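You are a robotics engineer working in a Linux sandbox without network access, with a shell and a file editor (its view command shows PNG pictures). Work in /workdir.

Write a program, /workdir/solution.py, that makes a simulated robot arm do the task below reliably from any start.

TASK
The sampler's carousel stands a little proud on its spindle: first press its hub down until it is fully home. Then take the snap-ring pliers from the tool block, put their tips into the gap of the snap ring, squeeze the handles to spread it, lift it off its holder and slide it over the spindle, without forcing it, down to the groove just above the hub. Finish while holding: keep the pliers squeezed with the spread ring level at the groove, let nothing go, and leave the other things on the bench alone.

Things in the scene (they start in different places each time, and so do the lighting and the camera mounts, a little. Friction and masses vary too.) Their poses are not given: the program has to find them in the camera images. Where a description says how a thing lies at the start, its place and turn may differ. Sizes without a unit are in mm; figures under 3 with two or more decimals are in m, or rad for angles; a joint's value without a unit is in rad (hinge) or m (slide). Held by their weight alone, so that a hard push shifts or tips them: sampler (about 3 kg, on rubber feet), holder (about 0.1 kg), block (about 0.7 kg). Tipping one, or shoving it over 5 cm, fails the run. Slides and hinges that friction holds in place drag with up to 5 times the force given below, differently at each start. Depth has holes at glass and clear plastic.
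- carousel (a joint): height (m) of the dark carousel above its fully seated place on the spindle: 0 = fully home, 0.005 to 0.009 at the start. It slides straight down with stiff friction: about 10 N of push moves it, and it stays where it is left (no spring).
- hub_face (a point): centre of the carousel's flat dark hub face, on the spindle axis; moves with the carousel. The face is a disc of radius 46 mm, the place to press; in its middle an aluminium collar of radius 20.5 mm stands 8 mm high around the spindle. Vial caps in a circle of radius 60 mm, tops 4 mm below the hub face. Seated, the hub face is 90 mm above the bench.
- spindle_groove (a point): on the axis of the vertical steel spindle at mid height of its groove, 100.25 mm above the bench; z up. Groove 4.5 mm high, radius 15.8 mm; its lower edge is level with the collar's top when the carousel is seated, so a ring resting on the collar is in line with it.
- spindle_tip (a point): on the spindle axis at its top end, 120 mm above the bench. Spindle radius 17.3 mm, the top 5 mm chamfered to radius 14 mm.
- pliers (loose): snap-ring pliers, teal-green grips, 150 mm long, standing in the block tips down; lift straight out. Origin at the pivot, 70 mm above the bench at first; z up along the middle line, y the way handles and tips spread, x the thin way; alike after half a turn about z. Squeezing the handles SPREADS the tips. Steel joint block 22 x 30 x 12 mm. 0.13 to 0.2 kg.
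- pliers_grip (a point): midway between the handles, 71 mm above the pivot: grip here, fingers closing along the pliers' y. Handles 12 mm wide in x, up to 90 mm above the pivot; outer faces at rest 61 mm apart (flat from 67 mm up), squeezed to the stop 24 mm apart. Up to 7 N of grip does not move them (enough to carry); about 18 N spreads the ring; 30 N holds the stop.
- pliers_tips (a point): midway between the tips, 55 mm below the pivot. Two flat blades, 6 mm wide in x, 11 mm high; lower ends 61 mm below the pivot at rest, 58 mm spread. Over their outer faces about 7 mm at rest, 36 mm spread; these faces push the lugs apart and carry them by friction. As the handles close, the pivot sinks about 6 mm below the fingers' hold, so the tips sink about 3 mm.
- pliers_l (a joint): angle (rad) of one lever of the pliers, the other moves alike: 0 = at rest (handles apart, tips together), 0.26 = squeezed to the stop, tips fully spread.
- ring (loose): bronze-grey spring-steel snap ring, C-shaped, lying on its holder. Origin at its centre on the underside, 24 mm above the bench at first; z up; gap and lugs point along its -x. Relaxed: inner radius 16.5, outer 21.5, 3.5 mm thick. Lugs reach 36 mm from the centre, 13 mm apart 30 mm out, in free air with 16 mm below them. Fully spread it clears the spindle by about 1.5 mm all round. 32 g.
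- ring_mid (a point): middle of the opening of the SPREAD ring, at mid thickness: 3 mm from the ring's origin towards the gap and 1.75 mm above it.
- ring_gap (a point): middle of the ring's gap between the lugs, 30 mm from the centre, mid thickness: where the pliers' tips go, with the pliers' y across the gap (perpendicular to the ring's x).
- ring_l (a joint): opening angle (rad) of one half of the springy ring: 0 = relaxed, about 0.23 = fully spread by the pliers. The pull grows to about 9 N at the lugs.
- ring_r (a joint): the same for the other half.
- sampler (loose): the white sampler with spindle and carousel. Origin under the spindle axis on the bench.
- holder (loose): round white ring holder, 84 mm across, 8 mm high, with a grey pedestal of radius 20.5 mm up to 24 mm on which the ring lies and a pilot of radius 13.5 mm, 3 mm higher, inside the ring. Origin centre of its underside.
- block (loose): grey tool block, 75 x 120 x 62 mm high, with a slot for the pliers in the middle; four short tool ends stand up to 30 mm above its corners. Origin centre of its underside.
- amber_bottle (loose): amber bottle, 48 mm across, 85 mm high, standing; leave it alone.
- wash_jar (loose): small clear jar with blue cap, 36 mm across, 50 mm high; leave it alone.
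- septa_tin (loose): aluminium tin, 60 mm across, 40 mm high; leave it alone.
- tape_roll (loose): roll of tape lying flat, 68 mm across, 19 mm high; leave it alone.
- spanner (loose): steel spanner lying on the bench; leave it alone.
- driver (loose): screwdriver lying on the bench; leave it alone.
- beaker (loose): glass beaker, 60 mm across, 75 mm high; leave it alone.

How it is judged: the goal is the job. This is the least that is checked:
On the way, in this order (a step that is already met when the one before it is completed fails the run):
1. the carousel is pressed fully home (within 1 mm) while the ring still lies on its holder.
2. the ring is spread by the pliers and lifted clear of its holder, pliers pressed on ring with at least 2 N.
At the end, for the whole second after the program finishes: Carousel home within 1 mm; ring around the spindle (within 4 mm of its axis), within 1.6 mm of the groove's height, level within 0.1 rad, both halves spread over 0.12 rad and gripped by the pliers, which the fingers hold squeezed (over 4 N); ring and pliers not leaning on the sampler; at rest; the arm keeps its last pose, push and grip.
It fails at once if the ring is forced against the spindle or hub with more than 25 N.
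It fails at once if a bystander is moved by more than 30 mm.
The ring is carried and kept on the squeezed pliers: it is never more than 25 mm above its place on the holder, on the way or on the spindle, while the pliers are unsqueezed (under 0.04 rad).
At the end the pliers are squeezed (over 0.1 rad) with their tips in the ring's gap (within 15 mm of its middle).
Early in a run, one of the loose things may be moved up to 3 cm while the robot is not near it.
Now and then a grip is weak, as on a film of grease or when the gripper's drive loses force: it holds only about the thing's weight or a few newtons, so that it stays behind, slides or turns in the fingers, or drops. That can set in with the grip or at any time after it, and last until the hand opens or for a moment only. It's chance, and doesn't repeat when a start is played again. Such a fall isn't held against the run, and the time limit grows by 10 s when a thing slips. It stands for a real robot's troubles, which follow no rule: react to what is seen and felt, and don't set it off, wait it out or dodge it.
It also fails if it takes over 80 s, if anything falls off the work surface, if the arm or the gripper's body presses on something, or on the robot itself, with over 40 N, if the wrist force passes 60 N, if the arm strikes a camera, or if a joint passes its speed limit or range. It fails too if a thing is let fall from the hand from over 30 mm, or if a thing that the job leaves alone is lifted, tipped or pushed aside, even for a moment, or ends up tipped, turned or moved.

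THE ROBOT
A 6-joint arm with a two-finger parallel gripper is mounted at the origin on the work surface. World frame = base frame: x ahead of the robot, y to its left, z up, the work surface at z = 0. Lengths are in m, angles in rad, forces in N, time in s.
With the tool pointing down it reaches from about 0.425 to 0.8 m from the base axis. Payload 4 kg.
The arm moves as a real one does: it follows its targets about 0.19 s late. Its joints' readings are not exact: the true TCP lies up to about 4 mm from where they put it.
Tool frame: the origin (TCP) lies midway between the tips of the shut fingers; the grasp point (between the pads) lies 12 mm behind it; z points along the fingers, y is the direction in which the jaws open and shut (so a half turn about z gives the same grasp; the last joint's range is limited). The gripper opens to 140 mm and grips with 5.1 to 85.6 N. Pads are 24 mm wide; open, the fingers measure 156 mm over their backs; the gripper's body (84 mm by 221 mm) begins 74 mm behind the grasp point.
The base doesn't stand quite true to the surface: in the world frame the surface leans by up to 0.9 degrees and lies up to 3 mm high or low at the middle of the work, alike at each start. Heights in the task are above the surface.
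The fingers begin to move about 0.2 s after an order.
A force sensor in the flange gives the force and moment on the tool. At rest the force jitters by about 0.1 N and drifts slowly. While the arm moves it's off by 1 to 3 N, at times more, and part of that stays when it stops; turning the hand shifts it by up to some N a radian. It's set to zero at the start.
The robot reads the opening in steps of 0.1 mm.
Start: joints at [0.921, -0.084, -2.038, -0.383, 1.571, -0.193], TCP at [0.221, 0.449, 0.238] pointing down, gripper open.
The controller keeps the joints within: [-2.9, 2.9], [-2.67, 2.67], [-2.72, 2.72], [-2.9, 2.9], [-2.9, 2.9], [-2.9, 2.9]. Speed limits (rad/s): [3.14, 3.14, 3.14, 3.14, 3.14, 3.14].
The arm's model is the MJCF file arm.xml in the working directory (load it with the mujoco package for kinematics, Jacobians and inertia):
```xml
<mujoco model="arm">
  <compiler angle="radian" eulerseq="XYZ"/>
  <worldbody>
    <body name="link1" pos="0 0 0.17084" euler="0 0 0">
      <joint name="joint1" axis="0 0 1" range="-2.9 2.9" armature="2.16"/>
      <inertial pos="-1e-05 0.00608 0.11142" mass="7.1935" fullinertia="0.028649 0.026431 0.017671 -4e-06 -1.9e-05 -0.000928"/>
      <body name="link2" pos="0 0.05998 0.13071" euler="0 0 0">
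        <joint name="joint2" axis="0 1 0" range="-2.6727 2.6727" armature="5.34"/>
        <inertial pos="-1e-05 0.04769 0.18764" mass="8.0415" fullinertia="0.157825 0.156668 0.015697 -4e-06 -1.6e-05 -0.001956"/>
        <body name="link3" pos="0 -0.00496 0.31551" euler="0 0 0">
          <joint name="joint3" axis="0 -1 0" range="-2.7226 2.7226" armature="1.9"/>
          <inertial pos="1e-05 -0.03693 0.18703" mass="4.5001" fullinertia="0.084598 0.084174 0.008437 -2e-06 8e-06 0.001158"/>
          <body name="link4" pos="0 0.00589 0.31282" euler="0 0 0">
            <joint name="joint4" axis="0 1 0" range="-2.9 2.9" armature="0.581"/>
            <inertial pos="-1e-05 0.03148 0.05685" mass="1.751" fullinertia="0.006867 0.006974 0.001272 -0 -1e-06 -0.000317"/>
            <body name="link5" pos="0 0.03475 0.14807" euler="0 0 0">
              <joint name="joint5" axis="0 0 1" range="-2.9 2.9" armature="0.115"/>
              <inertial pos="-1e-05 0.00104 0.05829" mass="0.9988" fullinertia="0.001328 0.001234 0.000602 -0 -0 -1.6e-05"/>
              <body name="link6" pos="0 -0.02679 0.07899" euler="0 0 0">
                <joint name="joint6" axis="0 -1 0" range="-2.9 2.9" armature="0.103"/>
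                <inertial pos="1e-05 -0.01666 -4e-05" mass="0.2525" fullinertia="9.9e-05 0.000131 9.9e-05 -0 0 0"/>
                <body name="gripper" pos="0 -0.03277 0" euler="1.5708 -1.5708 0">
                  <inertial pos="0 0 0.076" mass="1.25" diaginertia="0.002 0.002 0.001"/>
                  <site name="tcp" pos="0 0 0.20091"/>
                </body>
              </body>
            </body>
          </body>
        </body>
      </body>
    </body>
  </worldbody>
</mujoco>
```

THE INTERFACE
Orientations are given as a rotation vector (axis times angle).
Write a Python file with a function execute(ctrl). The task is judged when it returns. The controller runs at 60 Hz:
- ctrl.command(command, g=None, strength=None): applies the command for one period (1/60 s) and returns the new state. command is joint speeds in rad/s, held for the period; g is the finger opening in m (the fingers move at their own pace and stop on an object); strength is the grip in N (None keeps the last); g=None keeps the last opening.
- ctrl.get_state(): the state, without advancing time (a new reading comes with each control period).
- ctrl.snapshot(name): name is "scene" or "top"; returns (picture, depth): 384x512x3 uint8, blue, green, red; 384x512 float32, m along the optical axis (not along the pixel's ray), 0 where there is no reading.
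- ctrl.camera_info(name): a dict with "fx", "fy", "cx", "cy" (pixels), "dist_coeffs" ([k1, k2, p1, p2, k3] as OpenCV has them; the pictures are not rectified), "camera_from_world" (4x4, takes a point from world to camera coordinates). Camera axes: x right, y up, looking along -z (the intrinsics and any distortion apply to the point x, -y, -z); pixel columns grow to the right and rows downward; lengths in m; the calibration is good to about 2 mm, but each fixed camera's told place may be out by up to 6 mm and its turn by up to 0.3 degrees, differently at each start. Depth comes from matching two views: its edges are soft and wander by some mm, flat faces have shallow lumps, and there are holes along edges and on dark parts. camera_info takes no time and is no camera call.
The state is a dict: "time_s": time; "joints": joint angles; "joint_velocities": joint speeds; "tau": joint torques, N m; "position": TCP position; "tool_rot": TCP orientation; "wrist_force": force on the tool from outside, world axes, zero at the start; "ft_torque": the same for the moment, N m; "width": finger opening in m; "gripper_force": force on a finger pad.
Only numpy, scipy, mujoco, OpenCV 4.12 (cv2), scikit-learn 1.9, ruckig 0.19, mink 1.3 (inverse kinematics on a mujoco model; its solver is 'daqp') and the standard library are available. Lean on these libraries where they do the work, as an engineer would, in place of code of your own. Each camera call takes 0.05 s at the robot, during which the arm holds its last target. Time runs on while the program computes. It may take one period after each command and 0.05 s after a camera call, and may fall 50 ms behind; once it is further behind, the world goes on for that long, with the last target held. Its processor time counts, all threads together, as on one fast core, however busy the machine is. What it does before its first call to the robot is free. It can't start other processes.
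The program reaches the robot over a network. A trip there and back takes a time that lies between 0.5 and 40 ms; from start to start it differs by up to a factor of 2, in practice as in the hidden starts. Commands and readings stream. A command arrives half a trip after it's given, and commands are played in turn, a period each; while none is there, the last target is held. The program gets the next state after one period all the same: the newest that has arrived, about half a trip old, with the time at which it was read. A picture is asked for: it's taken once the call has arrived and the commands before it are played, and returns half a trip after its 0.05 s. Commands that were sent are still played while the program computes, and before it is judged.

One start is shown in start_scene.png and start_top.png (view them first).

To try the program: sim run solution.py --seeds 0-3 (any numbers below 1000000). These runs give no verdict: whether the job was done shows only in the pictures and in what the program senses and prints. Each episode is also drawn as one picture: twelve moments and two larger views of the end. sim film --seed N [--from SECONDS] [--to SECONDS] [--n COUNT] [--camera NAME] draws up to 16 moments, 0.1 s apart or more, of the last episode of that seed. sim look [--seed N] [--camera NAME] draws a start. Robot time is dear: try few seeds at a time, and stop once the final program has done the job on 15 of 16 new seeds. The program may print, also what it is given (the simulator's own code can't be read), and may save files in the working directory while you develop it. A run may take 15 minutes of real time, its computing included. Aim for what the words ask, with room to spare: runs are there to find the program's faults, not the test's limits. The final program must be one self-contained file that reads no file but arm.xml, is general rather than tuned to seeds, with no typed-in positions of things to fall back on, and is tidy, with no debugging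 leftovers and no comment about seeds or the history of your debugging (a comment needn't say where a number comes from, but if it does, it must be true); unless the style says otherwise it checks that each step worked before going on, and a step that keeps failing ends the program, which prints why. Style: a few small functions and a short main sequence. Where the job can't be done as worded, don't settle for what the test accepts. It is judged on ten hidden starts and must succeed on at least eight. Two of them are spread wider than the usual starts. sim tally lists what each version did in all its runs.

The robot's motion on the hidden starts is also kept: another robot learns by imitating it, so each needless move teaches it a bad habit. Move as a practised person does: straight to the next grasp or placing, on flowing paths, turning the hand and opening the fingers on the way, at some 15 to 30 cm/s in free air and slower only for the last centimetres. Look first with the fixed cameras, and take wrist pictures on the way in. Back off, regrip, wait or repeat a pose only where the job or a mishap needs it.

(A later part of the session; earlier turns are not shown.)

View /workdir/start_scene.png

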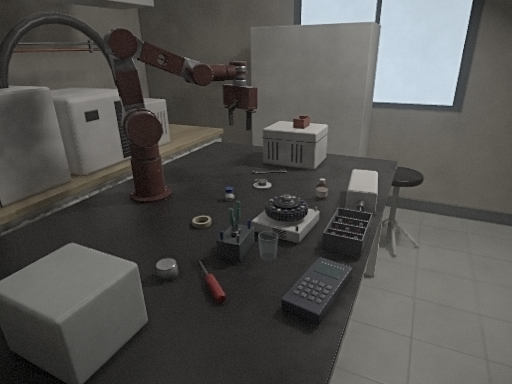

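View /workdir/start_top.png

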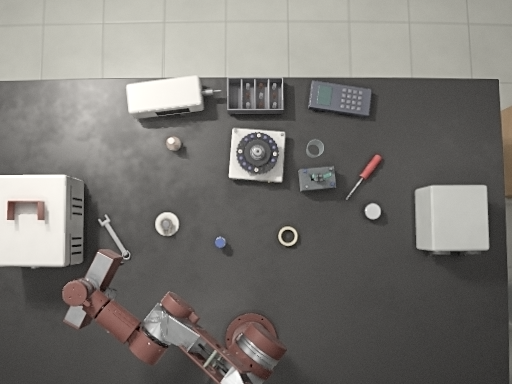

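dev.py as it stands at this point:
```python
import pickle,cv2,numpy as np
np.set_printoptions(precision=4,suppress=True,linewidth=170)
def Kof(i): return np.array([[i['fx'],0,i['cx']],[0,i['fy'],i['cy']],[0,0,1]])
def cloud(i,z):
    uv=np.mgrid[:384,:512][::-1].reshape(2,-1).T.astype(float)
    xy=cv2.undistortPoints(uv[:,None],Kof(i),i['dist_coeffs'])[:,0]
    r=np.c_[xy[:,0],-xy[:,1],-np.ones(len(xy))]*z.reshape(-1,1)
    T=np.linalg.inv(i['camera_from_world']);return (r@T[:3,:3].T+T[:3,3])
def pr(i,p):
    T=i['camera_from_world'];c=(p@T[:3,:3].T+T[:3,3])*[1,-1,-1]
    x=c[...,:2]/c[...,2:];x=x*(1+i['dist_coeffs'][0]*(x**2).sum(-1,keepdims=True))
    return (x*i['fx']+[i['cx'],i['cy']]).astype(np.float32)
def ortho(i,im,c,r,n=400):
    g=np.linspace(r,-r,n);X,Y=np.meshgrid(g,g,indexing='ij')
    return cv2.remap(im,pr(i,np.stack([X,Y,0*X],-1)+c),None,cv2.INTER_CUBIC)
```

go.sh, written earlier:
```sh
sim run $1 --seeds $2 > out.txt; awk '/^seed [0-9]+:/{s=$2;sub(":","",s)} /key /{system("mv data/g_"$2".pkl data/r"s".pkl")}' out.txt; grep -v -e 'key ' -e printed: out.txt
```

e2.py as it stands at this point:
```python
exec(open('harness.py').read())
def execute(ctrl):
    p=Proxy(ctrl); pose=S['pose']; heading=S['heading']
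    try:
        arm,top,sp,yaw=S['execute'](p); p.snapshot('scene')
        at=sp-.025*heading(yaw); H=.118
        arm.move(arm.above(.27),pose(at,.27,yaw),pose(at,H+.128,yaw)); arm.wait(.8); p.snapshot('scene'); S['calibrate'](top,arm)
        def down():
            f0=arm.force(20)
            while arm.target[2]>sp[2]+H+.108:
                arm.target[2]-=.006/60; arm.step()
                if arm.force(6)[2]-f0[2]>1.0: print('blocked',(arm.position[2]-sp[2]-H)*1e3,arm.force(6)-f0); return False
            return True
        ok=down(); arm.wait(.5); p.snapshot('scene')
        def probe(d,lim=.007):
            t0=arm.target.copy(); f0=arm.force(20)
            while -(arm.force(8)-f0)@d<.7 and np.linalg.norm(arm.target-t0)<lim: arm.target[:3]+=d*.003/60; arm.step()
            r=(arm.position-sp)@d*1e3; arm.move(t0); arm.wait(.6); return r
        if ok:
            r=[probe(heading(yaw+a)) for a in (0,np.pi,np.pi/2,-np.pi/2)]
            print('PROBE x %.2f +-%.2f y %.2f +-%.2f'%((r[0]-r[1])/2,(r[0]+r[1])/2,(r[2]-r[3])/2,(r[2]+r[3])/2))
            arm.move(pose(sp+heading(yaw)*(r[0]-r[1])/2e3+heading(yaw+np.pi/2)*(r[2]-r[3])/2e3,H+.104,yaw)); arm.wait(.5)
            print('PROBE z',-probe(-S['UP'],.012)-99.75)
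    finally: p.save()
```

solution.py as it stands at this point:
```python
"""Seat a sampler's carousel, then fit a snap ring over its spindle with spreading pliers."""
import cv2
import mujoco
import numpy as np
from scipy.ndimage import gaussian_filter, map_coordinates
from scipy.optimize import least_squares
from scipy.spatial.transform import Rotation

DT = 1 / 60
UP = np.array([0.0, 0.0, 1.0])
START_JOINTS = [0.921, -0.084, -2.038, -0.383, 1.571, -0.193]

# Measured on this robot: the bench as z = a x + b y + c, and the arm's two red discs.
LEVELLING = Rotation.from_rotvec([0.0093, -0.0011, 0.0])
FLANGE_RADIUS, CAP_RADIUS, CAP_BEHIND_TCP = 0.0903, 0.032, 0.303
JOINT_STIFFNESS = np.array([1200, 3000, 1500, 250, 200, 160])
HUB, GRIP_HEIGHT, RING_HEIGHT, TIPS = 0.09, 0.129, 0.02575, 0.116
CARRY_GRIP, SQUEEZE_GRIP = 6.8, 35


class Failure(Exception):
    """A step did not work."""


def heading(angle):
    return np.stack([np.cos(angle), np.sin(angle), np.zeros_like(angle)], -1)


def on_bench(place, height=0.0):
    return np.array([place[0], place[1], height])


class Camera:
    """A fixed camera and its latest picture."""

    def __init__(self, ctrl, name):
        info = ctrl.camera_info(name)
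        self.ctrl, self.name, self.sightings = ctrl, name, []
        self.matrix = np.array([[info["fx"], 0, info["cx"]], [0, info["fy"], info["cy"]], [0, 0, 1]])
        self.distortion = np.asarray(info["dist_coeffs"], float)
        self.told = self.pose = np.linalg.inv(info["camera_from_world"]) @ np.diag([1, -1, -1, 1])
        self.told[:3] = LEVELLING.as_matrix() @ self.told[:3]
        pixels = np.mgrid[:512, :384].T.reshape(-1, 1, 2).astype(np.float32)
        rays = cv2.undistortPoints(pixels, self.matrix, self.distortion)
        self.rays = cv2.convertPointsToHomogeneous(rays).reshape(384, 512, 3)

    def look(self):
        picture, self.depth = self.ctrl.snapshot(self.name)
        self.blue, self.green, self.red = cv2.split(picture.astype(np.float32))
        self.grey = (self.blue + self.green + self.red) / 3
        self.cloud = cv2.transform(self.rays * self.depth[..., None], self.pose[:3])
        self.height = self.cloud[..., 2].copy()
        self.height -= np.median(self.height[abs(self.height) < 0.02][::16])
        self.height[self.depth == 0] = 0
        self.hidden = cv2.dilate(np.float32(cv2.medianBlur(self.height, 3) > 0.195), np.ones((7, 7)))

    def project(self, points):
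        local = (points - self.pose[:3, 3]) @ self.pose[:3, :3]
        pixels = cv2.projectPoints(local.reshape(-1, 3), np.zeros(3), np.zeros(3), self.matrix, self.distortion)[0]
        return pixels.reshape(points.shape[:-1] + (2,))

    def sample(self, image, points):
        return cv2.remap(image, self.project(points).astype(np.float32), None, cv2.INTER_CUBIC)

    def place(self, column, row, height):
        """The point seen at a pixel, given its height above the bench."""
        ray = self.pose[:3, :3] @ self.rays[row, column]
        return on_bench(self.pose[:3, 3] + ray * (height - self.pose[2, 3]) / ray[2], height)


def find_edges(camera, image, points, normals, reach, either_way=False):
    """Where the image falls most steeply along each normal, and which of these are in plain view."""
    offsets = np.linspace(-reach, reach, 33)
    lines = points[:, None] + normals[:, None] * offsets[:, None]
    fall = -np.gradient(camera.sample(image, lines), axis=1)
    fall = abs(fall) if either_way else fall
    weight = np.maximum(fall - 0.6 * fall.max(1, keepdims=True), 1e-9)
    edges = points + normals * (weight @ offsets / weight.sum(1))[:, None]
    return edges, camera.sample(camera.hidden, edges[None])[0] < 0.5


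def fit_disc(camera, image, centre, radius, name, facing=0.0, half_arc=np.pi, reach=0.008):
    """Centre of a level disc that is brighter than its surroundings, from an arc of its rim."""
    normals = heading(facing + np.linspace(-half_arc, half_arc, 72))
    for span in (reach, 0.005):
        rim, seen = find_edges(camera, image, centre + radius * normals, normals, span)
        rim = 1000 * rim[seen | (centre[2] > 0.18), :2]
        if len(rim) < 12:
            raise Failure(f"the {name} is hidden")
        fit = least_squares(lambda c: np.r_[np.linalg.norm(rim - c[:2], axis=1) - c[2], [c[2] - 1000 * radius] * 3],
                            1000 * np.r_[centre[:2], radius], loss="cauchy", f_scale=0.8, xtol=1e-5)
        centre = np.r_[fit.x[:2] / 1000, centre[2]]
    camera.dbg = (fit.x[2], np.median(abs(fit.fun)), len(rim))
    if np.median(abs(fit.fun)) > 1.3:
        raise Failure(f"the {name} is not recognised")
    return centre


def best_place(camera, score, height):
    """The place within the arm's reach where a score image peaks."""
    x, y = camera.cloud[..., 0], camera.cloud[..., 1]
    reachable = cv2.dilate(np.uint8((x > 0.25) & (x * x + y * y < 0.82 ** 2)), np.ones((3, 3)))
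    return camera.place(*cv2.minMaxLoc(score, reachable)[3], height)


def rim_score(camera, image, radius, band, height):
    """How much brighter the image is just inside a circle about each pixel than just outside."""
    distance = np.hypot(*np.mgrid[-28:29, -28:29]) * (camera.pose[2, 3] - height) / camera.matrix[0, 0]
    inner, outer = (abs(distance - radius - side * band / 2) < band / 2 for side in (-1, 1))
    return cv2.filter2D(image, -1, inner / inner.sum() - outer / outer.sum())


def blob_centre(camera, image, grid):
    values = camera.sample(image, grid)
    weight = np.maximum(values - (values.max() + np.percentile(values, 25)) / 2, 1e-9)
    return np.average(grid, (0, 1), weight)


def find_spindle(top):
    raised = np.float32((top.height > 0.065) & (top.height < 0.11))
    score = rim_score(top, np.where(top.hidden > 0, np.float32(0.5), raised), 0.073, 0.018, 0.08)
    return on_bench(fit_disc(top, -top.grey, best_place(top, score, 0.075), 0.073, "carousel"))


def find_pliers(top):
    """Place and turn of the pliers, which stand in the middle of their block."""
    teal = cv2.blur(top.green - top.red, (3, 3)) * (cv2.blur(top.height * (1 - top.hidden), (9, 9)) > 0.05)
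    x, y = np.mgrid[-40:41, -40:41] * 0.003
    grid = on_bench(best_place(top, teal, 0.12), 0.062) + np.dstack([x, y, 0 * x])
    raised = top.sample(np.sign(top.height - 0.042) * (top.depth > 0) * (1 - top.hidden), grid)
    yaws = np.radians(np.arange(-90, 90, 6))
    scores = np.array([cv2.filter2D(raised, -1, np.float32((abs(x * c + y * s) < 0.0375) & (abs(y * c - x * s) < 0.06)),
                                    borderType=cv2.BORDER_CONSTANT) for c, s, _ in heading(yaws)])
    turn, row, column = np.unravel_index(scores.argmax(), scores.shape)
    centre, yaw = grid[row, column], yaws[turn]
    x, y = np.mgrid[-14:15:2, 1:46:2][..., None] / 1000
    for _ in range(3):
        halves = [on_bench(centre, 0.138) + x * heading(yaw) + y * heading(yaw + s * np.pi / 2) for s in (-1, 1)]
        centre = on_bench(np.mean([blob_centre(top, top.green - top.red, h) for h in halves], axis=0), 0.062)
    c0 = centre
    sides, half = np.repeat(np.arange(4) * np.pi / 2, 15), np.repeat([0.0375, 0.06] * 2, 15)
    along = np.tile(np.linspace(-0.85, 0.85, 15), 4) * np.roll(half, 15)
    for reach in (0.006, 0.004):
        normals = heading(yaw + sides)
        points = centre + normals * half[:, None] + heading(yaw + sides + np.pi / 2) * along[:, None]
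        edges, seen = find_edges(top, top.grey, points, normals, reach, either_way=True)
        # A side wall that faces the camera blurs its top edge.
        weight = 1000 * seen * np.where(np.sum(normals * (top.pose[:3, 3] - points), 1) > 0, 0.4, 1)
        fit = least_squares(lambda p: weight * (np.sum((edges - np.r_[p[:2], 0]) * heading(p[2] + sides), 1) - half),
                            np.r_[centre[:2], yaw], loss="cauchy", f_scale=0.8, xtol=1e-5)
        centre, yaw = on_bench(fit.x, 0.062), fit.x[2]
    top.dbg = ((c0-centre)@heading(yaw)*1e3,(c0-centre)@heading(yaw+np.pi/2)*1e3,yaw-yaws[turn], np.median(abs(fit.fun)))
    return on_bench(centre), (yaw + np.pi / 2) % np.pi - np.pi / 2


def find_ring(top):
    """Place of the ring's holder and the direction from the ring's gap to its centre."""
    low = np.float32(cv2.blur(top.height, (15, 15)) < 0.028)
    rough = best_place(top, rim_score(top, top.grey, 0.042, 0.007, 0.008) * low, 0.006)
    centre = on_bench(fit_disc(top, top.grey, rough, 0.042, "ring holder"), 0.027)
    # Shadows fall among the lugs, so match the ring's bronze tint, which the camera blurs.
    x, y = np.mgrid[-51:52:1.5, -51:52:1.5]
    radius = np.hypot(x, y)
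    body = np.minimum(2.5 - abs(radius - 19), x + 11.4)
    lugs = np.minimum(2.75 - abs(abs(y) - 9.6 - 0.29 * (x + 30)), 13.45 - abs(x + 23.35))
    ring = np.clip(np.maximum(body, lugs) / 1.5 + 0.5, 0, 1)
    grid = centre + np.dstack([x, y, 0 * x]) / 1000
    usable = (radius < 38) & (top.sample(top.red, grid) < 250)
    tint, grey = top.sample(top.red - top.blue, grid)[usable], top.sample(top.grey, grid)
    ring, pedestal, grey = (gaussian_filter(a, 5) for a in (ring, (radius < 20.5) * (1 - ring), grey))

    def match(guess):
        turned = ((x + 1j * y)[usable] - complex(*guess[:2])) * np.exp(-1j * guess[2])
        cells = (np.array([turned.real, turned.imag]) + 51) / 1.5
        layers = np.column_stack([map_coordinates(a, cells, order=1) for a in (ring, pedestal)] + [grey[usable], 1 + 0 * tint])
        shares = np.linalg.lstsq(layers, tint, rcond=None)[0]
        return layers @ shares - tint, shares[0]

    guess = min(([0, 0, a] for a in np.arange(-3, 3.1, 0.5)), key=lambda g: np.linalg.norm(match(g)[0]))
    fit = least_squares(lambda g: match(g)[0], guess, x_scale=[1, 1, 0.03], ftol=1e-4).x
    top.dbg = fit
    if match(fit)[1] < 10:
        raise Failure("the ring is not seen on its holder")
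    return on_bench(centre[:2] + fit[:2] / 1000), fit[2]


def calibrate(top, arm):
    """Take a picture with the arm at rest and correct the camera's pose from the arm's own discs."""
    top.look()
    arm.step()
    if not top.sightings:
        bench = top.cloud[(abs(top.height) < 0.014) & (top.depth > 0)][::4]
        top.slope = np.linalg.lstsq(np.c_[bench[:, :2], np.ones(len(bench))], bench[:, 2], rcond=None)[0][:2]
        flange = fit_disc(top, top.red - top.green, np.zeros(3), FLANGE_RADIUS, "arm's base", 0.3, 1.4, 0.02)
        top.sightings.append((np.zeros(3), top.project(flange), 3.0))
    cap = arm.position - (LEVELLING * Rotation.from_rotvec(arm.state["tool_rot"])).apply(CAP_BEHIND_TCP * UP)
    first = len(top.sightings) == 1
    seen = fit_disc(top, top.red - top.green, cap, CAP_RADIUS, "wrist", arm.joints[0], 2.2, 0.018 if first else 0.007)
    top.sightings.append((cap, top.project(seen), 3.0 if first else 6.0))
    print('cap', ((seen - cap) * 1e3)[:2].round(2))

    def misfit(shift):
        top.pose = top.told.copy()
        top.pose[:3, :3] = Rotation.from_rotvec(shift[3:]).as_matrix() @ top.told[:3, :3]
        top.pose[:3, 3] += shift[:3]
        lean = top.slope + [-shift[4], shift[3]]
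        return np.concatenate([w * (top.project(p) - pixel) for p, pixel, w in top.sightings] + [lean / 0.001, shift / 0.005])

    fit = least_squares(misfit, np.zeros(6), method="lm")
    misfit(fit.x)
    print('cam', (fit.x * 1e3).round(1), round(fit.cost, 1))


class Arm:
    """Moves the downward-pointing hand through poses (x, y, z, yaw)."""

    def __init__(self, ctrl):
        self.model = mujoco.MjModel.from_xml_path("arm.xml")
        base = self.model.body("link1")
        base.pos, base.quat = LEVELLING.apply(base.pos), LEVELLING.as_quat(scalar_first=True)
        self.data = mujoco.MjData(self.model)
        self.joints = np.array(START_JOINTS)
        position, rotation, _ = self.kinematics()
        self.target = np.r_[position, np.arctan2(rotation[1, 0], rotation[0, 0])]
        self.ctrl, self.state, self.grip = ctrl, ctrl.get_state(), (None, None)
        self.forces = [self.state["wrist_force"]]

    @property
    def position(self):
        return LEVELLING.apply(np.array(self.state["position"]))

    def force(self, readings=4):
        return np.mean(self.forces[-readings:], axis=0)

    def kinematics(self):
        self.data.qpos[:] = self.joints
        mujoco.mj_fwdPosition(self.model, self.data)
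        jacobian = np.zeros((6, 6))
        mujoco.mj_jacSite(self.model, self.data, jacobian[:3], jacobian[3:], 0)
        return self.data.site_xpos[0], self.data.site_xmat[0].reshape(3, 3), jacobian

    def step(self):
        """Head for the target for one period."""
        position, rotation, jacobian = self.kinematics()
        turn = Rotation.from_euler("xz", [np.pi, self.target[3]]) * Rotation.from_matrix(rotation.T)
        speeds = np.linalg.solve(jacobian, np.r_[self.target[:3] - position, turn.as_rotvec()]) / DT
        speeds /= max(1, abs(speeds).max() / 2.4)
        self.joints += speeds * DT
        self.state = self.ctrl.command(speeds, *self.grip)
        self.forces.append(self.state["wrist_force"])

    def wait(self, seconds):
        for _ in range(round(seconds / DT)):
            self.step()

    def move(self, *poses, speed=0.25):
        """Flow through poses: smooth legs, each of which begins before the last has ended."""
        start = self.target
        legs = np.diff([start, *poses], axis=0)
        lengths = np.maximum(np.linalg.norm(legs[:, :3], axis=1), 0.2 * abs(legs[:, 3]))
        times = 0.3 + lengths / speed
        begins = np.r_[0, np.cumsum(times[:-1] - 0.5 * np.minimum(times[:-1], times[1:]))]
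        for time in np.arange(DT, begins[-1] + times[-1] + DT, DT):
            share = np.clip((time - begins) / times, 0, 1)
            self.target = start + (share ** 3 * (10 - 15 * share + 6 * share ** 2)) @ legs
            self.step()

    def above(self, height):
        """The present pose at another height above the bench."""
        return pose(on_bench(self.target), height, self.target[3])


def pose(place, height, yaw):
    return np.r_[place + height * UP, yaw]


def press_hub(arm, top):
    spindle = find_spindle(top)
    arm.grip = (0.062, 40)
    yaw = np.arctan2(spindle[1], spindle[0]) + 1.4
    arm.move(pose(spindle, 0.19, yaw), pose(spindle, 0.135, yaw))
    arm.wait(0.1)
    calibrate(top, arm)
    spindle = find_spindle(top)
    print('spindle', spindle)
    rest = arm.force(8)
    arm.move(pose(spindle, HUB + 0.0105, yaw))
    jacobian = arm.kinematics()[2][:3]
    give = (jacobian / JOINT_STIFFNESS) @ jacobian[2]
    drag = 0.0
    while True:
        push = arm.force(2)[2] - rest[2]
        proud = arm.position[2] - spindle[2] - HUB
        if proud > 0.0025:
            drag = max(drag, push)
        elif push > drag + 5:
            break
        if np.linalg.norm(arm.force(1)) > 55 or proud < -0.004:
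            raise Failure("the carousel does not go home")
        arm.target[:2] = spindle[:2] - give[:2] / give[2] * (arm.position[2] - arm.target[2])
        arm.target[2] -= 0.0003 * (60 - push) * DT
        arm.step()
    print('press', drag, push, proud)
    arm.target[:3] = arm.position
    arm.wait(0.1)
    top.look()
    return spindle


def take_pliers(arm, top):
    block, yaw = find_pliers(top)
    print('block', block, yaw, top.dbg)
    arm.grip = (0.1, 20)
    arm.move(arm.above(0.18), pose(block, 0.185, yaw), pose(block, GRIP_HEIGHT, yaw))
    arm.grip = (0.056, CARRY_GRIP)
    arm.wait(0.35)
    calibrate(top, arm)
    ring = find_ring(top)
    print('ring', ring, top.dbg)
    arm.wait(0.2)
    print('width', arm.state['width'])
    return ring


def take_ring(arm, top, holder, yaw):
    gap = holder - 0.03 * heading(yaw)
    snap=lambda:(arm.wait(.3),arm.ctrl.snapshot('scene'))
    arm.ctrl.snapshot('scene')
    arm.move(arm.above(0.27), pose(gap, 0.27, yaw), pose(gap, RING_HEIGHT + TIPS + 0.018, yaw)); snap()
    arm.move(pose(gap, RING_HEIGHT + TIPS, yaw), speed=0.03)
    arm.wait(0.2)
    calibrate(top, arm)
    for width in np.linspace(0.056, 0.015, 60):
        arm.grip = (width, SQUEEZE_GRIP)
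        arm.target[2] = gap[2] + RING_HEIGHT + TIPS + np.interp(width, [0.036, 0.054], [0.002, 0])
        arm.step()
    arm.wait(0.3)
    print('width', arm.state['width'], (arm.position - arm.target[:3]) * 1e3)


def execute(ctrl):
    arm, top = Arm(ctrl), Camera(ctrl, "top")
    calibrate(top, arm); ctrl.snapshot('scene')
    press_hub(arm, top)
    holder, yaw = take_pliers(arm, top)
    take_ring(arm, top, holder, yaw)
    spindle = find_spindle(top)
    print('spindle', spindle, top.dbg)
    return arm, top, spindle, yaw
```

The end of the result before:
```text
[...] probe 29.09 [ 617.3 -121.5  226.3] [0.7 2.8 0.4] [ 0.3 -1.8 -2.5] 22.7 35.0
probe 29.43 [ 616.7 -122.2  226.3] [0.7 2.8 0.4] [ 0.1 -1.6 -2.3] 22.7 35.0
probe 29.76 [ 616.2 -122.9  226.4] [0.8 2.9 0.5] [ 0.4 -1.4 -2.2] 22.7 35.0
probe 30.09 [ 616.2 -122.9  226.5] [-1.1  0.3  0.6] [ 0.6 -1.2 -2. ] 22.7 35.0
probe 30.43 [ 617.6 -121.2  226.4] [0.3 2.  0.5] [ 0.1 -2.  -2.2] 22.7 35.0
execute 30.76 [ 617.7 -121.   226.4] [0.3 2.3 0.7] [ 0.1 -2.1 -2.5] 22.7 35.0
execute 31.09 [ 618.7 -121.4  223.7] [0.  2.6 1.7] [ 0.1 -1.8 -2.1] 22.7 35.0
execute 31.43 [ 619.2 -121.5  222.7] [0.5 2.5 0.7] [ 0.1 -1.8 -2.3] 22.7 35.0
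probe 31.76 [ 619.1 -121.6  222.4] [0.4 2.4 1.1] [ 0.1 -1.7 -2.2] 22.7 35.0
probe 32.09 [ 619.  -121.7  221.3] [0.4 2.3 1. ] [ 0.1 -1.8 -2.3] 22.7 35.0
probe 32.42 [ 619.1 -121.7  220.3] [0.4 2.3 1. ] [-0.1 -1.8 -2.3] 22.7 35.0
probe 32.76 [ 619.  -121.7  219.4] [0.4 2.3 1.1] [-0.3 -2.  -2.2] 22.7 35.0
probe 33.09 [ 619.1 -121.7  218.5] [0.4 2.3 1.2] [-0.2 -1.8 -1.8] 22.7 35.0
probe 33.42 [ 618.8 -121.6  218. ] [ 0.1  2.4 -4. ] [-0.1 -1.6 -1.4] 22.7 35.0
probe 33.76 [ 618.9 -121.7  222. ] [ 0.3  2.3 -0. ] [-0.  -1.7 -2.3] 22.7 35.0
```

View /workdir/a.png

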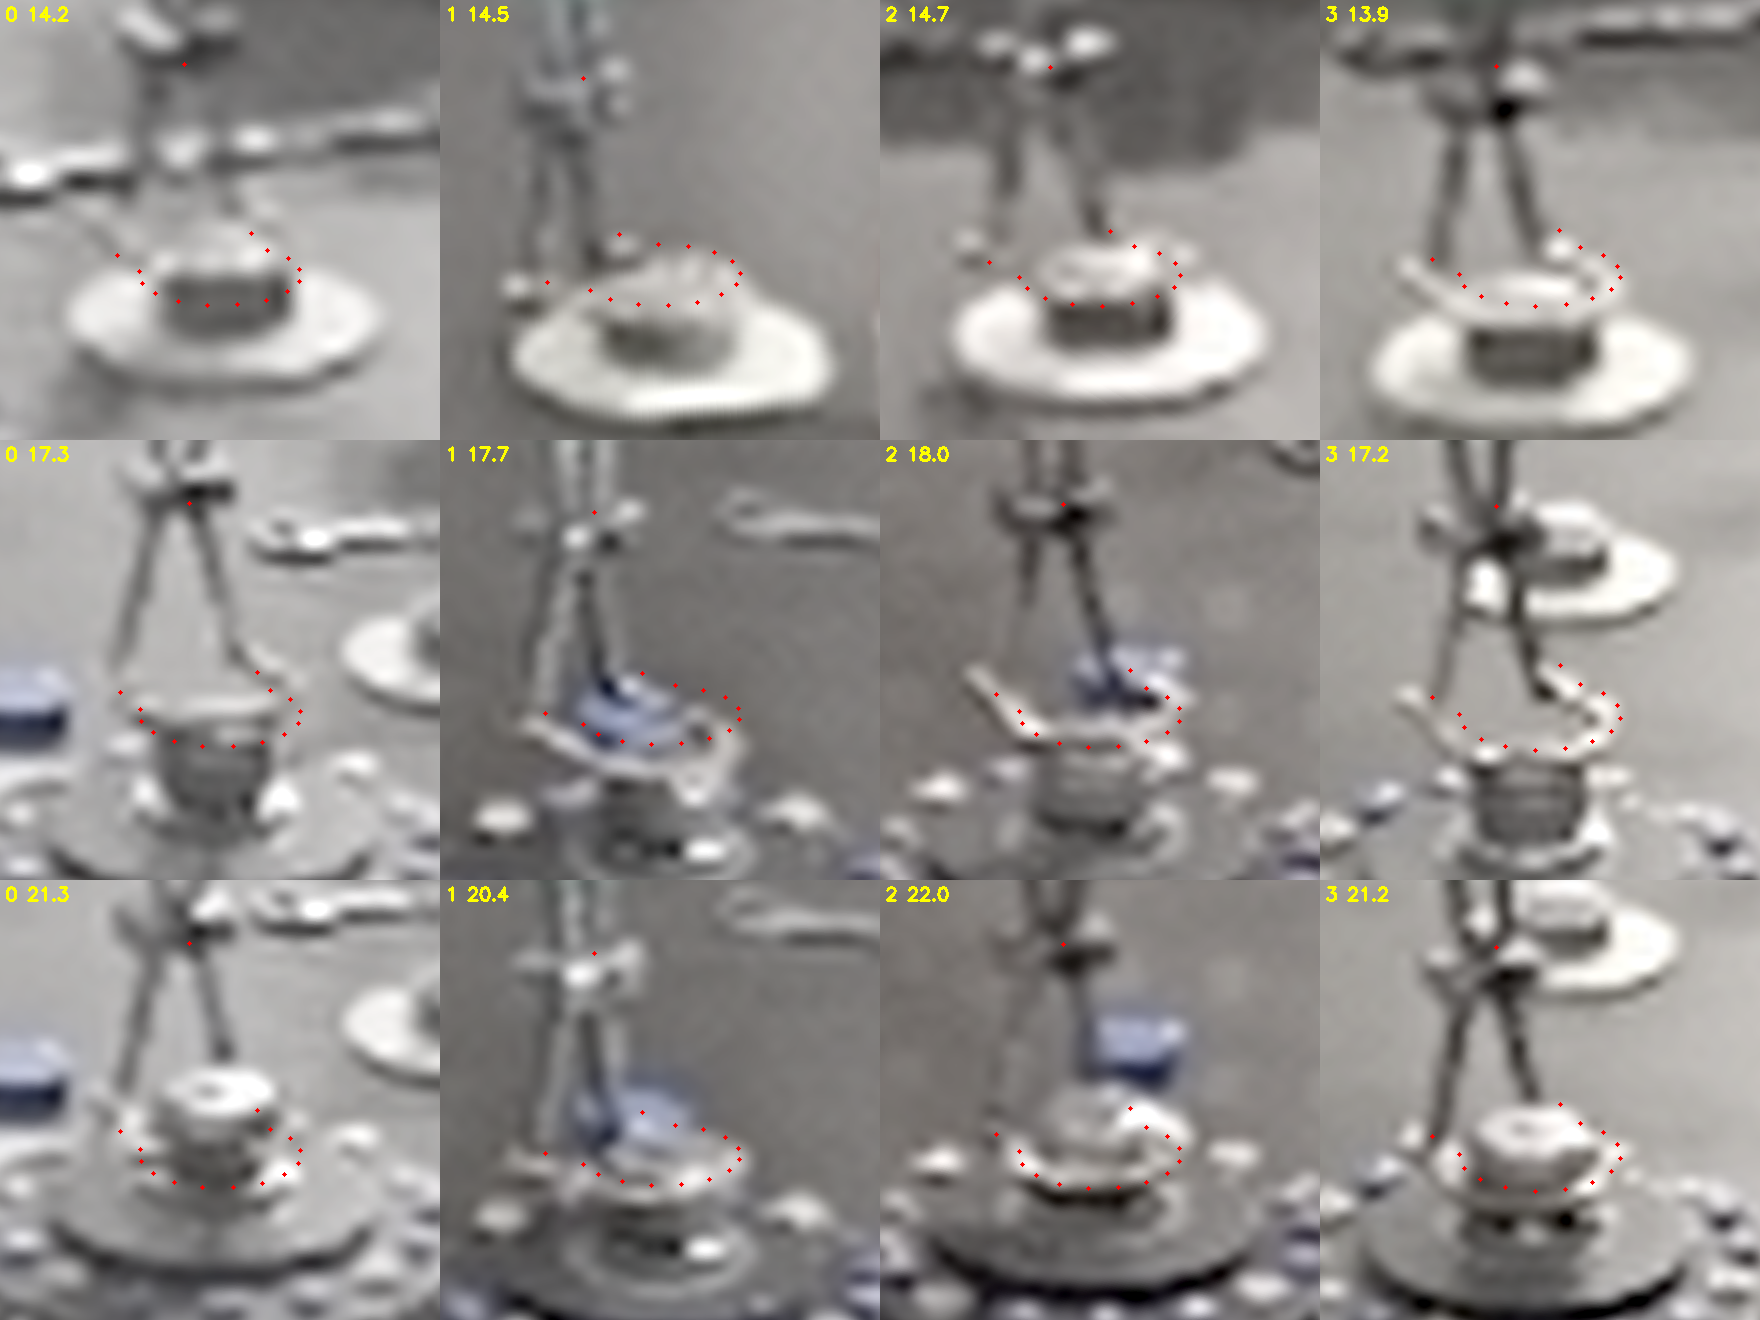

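```bash
cd /workdir; sed -i "s/^L=\[l for/from solution import LEVELLING\nfor l in L: l['position']=LEVELLING.apply(np.array(l['position']))\nL=[l for/" tr.py
cat > e4.py <<'E'
exec(open('harness.py').read())
def execute(ctrl):
    p=Proxy(ctrl); pose=S['pose']; heading=S['heading']; S['print']=lambda *a:0
    arm,top=S['Arm'](p),S['Camera'](p,'top'); cal=lambda:(arm.wait(.3),S['calibrate'](top,arm))
    def pinch(w0,w1):
        for w in np.linspace(w0,w1,30): arm.grip=(w,5.1); arm.step()
        arm.wait(.6)
    def touch(zmin):
        f0=arm.force(10)[2]
        while arm.force(2)[2]-f0<3 and arm.target[2]>zmin: arm.target[2]-=.006/60; arm.step()
        return arm.position
    try:
        S['calibrate'](top,arm); h,_=S['find_ring'](top); b,_=S['find_pliers'](top)
        arm.grip=(.104,20); arm.move(pose(b,.2,0),speed=.35); cal(); h,_=S['find_ring'](top)
        arm.move(pose(h,.2,.78),pose(h,.02,.78),speed=.35); arm.move(pose(h,.005,.78)); arm.wait(.3); t=touch(-.005); print('bench',t)
        arm.move(pose(h,t[2]+.003,.78)); pinch(.1,.078); arm.grip=(.1,5.1); arm.wait(.3); arm.move(pose(h,t[2]+.003,-.79)); pinch(.1,.078); cal(); arm.grip=(.1,5.1); arm.wait(.3)
        sp=S['find_spindle'](top)
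        arm.move(arm.above(.18),pose(sp,.18,0),pose(sp,.109,0)); pinch(.05,.028); arm.wait(.3); arm.grip=(.05,5.1); cal()
        arm.move(pose(sp,.109,np.pi/2)); pinch(.05,.028); arm.grip=(.05,5.1); cal()
    finally: p.save()
E
for i in 0 1 2 3; do cp data/r$i.pkl data/f$i.pkl; done; bash go.sh e4.py 4-9 | grep -v drawn; for i in 4 5 6 7 8 9; do cp data/r$i.pkl data/c$i.pkl; done
```

```text
seed 4: ran (19.72 s, 0.07 s of it while the program computed)
  peaks (forces smoothed over 0.04 s; joint_speed as a share of its limit): {'wrist_N': 11.15, 'joint_speed': 0.58}
    bench [ 0.44612867 -0.31371514  0.00047694]
seed 5: ran (19.08 s, 0.07 s of it while the program computed)
  peaks (forces smoothed over 0.04 s; joint_speed as a share of its limit): {'wrist_N': 15.39, 'joint_speed': 0.61}
    bench [ 4.97766022e-01 -2.17514666e-01  2.66370006e-04]
seed 6: ran (20.32 s, 0.07 s of it while the program computed)
  peaks (forces smoothed over 0.04 s; joint_speed as a share of its limit): {'wrist_N': 12.84, 'joint_speed': 0.58}
    bench [ 0.41447861 -0.37792201  0.00054758]
seed 7: ran (21.35 s, 0.07 s of it while the program computed)
  peaks (forces smoothed over 0.04 s; joint_speed as a share of its limit): {'wrist_N': 13.01, 'joint_speed': 0.58}
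    bench [ 5.92675660e-01  3.50716573e-01 -3.31129013e-04]
seed 8: ran (19.87 s, 0.06 s of it while the program computed)
  peaks (forces smoothed over 0.04 s; joint_speed as a share of its limit): {'wrist_N': 15.46, 'joint_speed': 0.64}
    bench [ 0.37461688 -0.35715446  0.00047845]
seed 9: ran (19.44 s, 0.07 s of it while the program computed)
  peaks (forces smoothed over 0.04 s; joint_speed as a share of its limit): {'wrist_N': 16.36, 'joint_speed': 0.6}
    bench [ 4.81888394e-01 -2.79017436e-01  3.45114692e-04]
6 run
```

```bash
cd /workdir; cat > cal.py <<'E'
from dev import *
import solution as S
from solution import *
S.print=lambda *a:0
class C:
    def camera_info(s,n):return s.I[n]
    def snapshot(s,n):return s.im
    def get_state(s):return s.st
    def command(s,*a):return s.st
def runs():
    for f in [f'f{i}' for i in range(4)]+[f'c{i}' for i in range(4,10)]:
        L,P,I=pickle.load(open(f'data/{f}.pkl','rb'));yield f,I,[(L[i],im) for n,i,im in P if n=='top' and L[i]['tag']=='calibrate'],L
    o,L,ti,si=pickle.load(open('data/e1.pkl','rb'));yield 'e',{'top':ti},[(x[0],x[2]) for x in o],L
    for k in range(10,24):
        d=pickle.load(open(f'data/s{k}.pkl','rb'));yield 's',{'top':d['top_info']},[(d['state'],d['top'][0])],None
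D=[]
for f,I,V,L in runs():
    ct=C();ct.I=I;ct.st=V[0][0];top=Camera(ct,'top');arm=Arm(ct);touch=[]
    for j,(st,im) in enumerate(V):
        ct.st,ct.im=st,im;arm.joints=np.array(st['joints']);arm.step=lambda:0;arm.state=st;calibrate(top,arm)
        if f[0]=='c' and j==2: sp=top.project(on_bench(find_spindle(top),.075))
        if f[0]=='c' and j==4:
            r,_=find_ring(top);hp=top.project(on_bench(r[:2]-top.dbg[:2]/1e3,.006));rd=top.dbg[:2]
    if f[0]=='c':
        E=[L[i] for i in range(len(L)-1) if L[i]['tag']=='pinch' and L[i+1]['tag']!='pinch']
        print(f,[(round(e['width']*1e3,1)) for e in E],rd)
        for e,px,z,w0 in zip(E,(hp,hp,sp,sp),(.006,.006,.075,.075),(.084,.084,.0346,.0346)):
            i=[l is e for l in L].index(True);df=e['wrist_force']-L[i-60]['wrist_force'];d=heading(e['target'][3]+np.pi/2)
            touch.append((e['joints'],px,z,d,np.sign(df@d)*max(e['width']-w0-.0002,0)/2))
    D.append((f,top,[v[0]['joints'] for v in V],touch))
pickle.dump([(f,t.told,t.matrix,t.distortion,t.slope,t.sightings,Q,T) for f,t,Q,T in D],open('data/cal.pkl','wb'))
E
cat > cal2.py <<'E'
from dev import *
from solution import *
D=pickle.load(open('data/cal.pkl','rb'))
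class C:
    def get_state(s):return {'wrist_force':0}
arm=Arm(C())
def fk(q): arm.joints=q;p,R,_=arm.kinematics();return p.copy(),R.copy()
def one(d,g,x,FK):
    f,told,K,dist,slope,sg,Q,T=d
    R=Rotation.from_rotvec(x[3:]).as_matrix()@told[:3,:3];t=told[:3,3]+x[:3]
    def pj(p): c=(p-t)@R;u=c[...,:2]/c[...,2:];return u*(1+dist[0]*(u*u).sum(-1,keepdims=True))*K[0,0]+K[:2,2]
    caps=(pj(FK[0])-[s[1] for s in sg[1:]])*2.7;fl=(pj(np.r_[g[6:8],0])-sg[0][1])*3.5
    tc=[-(pj(np.r_[p[:2],z]+dd*o)-px)[::-1]@dd[:2]*3.45 for p,(q,px,z,dd,o) in zip(FK[1],T)]
    return caps,fl,np.r_[(slope+[-x[4],x[3]]-g[8:10])/.0007,x[:3]/.0035,x[3:]/.003],np.array(tc)
def solve(g,show=False):
    out=[];XS=[]
    for d in D:
        dq=np.r_[g[:5],0];FK=(np.array([p-R[:,2]*(.303+g[5])+heading(q[0])*g[10]+heading(q[0]+np.pi/2)*g[11] for q in d[6] for p,R in [fk(q+dq)]]),[fk(t[0]+dq)[0] for t in d[7]])
        def r(x): c,f,p,_=one(d,g,x,FK);return np.r_[c.ravel()/.4,f/.6,p]
        x=np.zeros(6)
        for _ in range(2): r0=r(x);J=np.array([(r(x+e*1e-5)-r0)/1e-5 for e in np.eye(6)]).T;x=x-np.linalg.lstsq(J,r0,rcond=None)[0]
        c,f,p,t=one(d,g,x,FK);out+=[r(x),t/.4];XS.append(x)
        if show and d[0]!='s': print(d[0],'caps',np.sqrt((c**2).mean()).round(2),c[0].round(1),f.round(1),'touch',t.round(2))
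    if show: print('cam mean/max',np.mean(XS,0)*1e3,np.abs(XS).max(0)*1e3,'cost',(np.concatenate(out)**2).sum())
    return np.concatenate(out)
solve(np.zeros(12),True)
for free in ([0,1,2,3,4,5,6,7,8,9],[0,1,2,3,4,5,6,7,8,9,10,11]):
    def G(v): g=np.zeros(12);g[free]=v/1e3;return g
    f=least_squares(lambda v:np.r_[solve(G(v)),v/6],np.zeros(len(free))+.1,diff_step=1e-2,max_nfev=5);print('\n',G(f.x)*1e3,'\n',np.sqrt(np.diag(np.linalg.inv(f.jac.T@f.jac))));solve(G(f.x),True)
E
python cal.py && time python cal2.py
```

```text
c4 [83.6, 83.6, 34.2, 34.2] [1.0416 1.1538]
c5 [83.6, 83.6, 34.2, 36.5] [-0.1096  0.4327]
c6 [83.6, 83.6, 34.2, 34.6] [-0.3418  1.259 ]
c7 [83.6, 83.6, 34.1, 34.9] [1.3461 0.0423]
c8 [83.6, 83.6, 34.2, 36.0] [0.4865 0.711 ]
c9 [83.6, 83.6, 34.2, 35.2] [0.0108 0.2143]
f0 caps 0.46 [-0.1  0.7] [-0.2 -0.9] touch []
f1 caps 0.7 [-0.5  0.4] [-0.  -1.2] touch []
f2 caps 0.49 [0.2 0.2] [-0.4 -0.9] touch []
f3 caps 0.32 [ 0.4 -0.1] [-0.3 -0.5] touch []
c4 caps 0.48 [-0.3 -0.1] [-0.1 -1.3] touch [-1.07  0.01  1.36  0.54]
c5 caps 0.43 [0.1 0. ] [-0.2 -0.7] touch [-1.1  -0.34  0.34 -0.92]
c6 caps 0.82 [0.1 0.1] [0.2 0.1] touch [-0.51  0.09  1.01  0.44]
c7 caps 0.49 [0.1 0.2] [-0.  -1.1] touch [-0.28  0.81  0.26  0.16]
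c8 caps 0.77 [-0.  -0.1] [ 0.1 -0.9] touch [-0.78 -0.47  0.98  0.13]
c9 caps 0.46 [ 0.1 -0. ] [-0.2 -1. ] touch [-1.27  0.45  0.62 -0.16]
e caps 0.65 [-0.3 -0.1] [-0.1 -0.7] touch []
cam mean/max [-0.2805 -0.4427  1.1271  0.2669 -0.3426  5.03  ] [6.7026 5.2037 6.0765 4.8906 2.9007 9.1472] cost 554.7969158383505

 [-2.5118  0.2808 -2.4671 -0.6112 -1.5555 -0.2308 -1.1632 -0.162   0.1522 -0.4946  0.      0.    ] 
 [0.6784 0.8683 0.9154 1.2479 0.4929 0.7813 0.2913 0.2447 0.3728 0.3428]
f0 caps 0.44 [0.  0.5] [-0.3  0. ] touch []
f1 caps 0.66 [-0.4  0.2] [-0.  -0.2] touch []
f2 caps 0.48 [0.3 0. ] [-0.4  0. ] touch []
f3 caps 0.34 [ 0.5 -0.3] [-0.4  0.4] touch []
c4 caps 0.44 [-0.1 -0.2] [-0.  -0.4] touch [-0.39 -0.13  1.21  0.86]
c5 caps 0.42 [ 0.3 -0.1] [-0.1  0.2] touch [-0.52 -0.58  0.11 -0.66]
c6 caps 0.8 [ 0.2 -0. ] [0.3 1. ] touch [0.15 0.04 0.81 0.86]
c7 caps 0.46 [ 0.2 -0.1] [-0.1 -0.2] touch [-0.44  0.53  0.07  0.49]
c8 caps 0.76 [ 0.1 -0.2] [0.2 0. ] touch [-0.1  -0.49  0.76  0.54]
c9 caps 0.41 [ 0.3 -0.2] [-0.  -0.1] touch [-0.68  0.27  0.4   0.18]
e caps 0.58 [-0.1 -0.2] [-0.1  0.2] touch []
cam mean/max [-0.4605 -1.0459  0.1735 -0.2044 -0.034   1.7185] [6.3568 6.1416 4.4436 4.3939 3.0571 6.6492] cost 388.8990309271229

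 [-2.9241  1.0972 -2.4851  0.4026 -1.3253  0.9294 -1.3247 -0.2496  0.3052 -0.5611 -0.8732  0.1227] 
 [0.995  1.5003 1.9378 3.1315 1.7274 1.2392 0.3233 0.2448 0.3735 0.3436 0.7971 0.4984]
f0 caps 0.44 [-0.   0.5] [-0.2  0. ] touch []
f1 caps 0.62 [-0.4  0.3] [ 0.  -0.3] touch []
f2 caps 0.46 [0.3 0. ] [-0.3  0. ] touch []
f3 caps 0.37 [ 0.5 -0.3] [-0.3  0.3] touch []
c4 caps 0.43 [-0.1 -0.1] [ 0.1 -0.4] touch [-0.36 -0.08  1.1   0.73]
c5 caps 0.43 [ 0.2 -0.1] [-0.   0.2] touch [-0.52 -0.53  0.01 -0.85]
c6 caps 0.79 [0.2 0.1] [0.4 1. ] touch [0.12 0.11 0.7  0.72]
c7 caps 0.45 [ 0.2 -0.1] [-0.1 -0.2] touch [-0.64  0.56  0.01  0.35]
c8 caps 0.76 [ 0.1 -0.2] [ 0.4 -0. ] touch [-0.13 -0.4   0.65  0.38]
c9 caps 0.4 [ 0.2 -0.2] [ 0.1 -0.1] touch [-0.7   0.31  0.3   0.01]
e caps 0.53 [-0.  -0.2] [-0.1  0. ] touch []
cam mean/max [-1.0417 -1.0217 -0.6203 -0.2564 -0.1537  1.7397] [6.9812 6.1817 3.576  4.3585 2.9456 6.5212] cost 370.16899089250694

real	0m5.137s
user	0m5.594s
sys	0m0.085s
```

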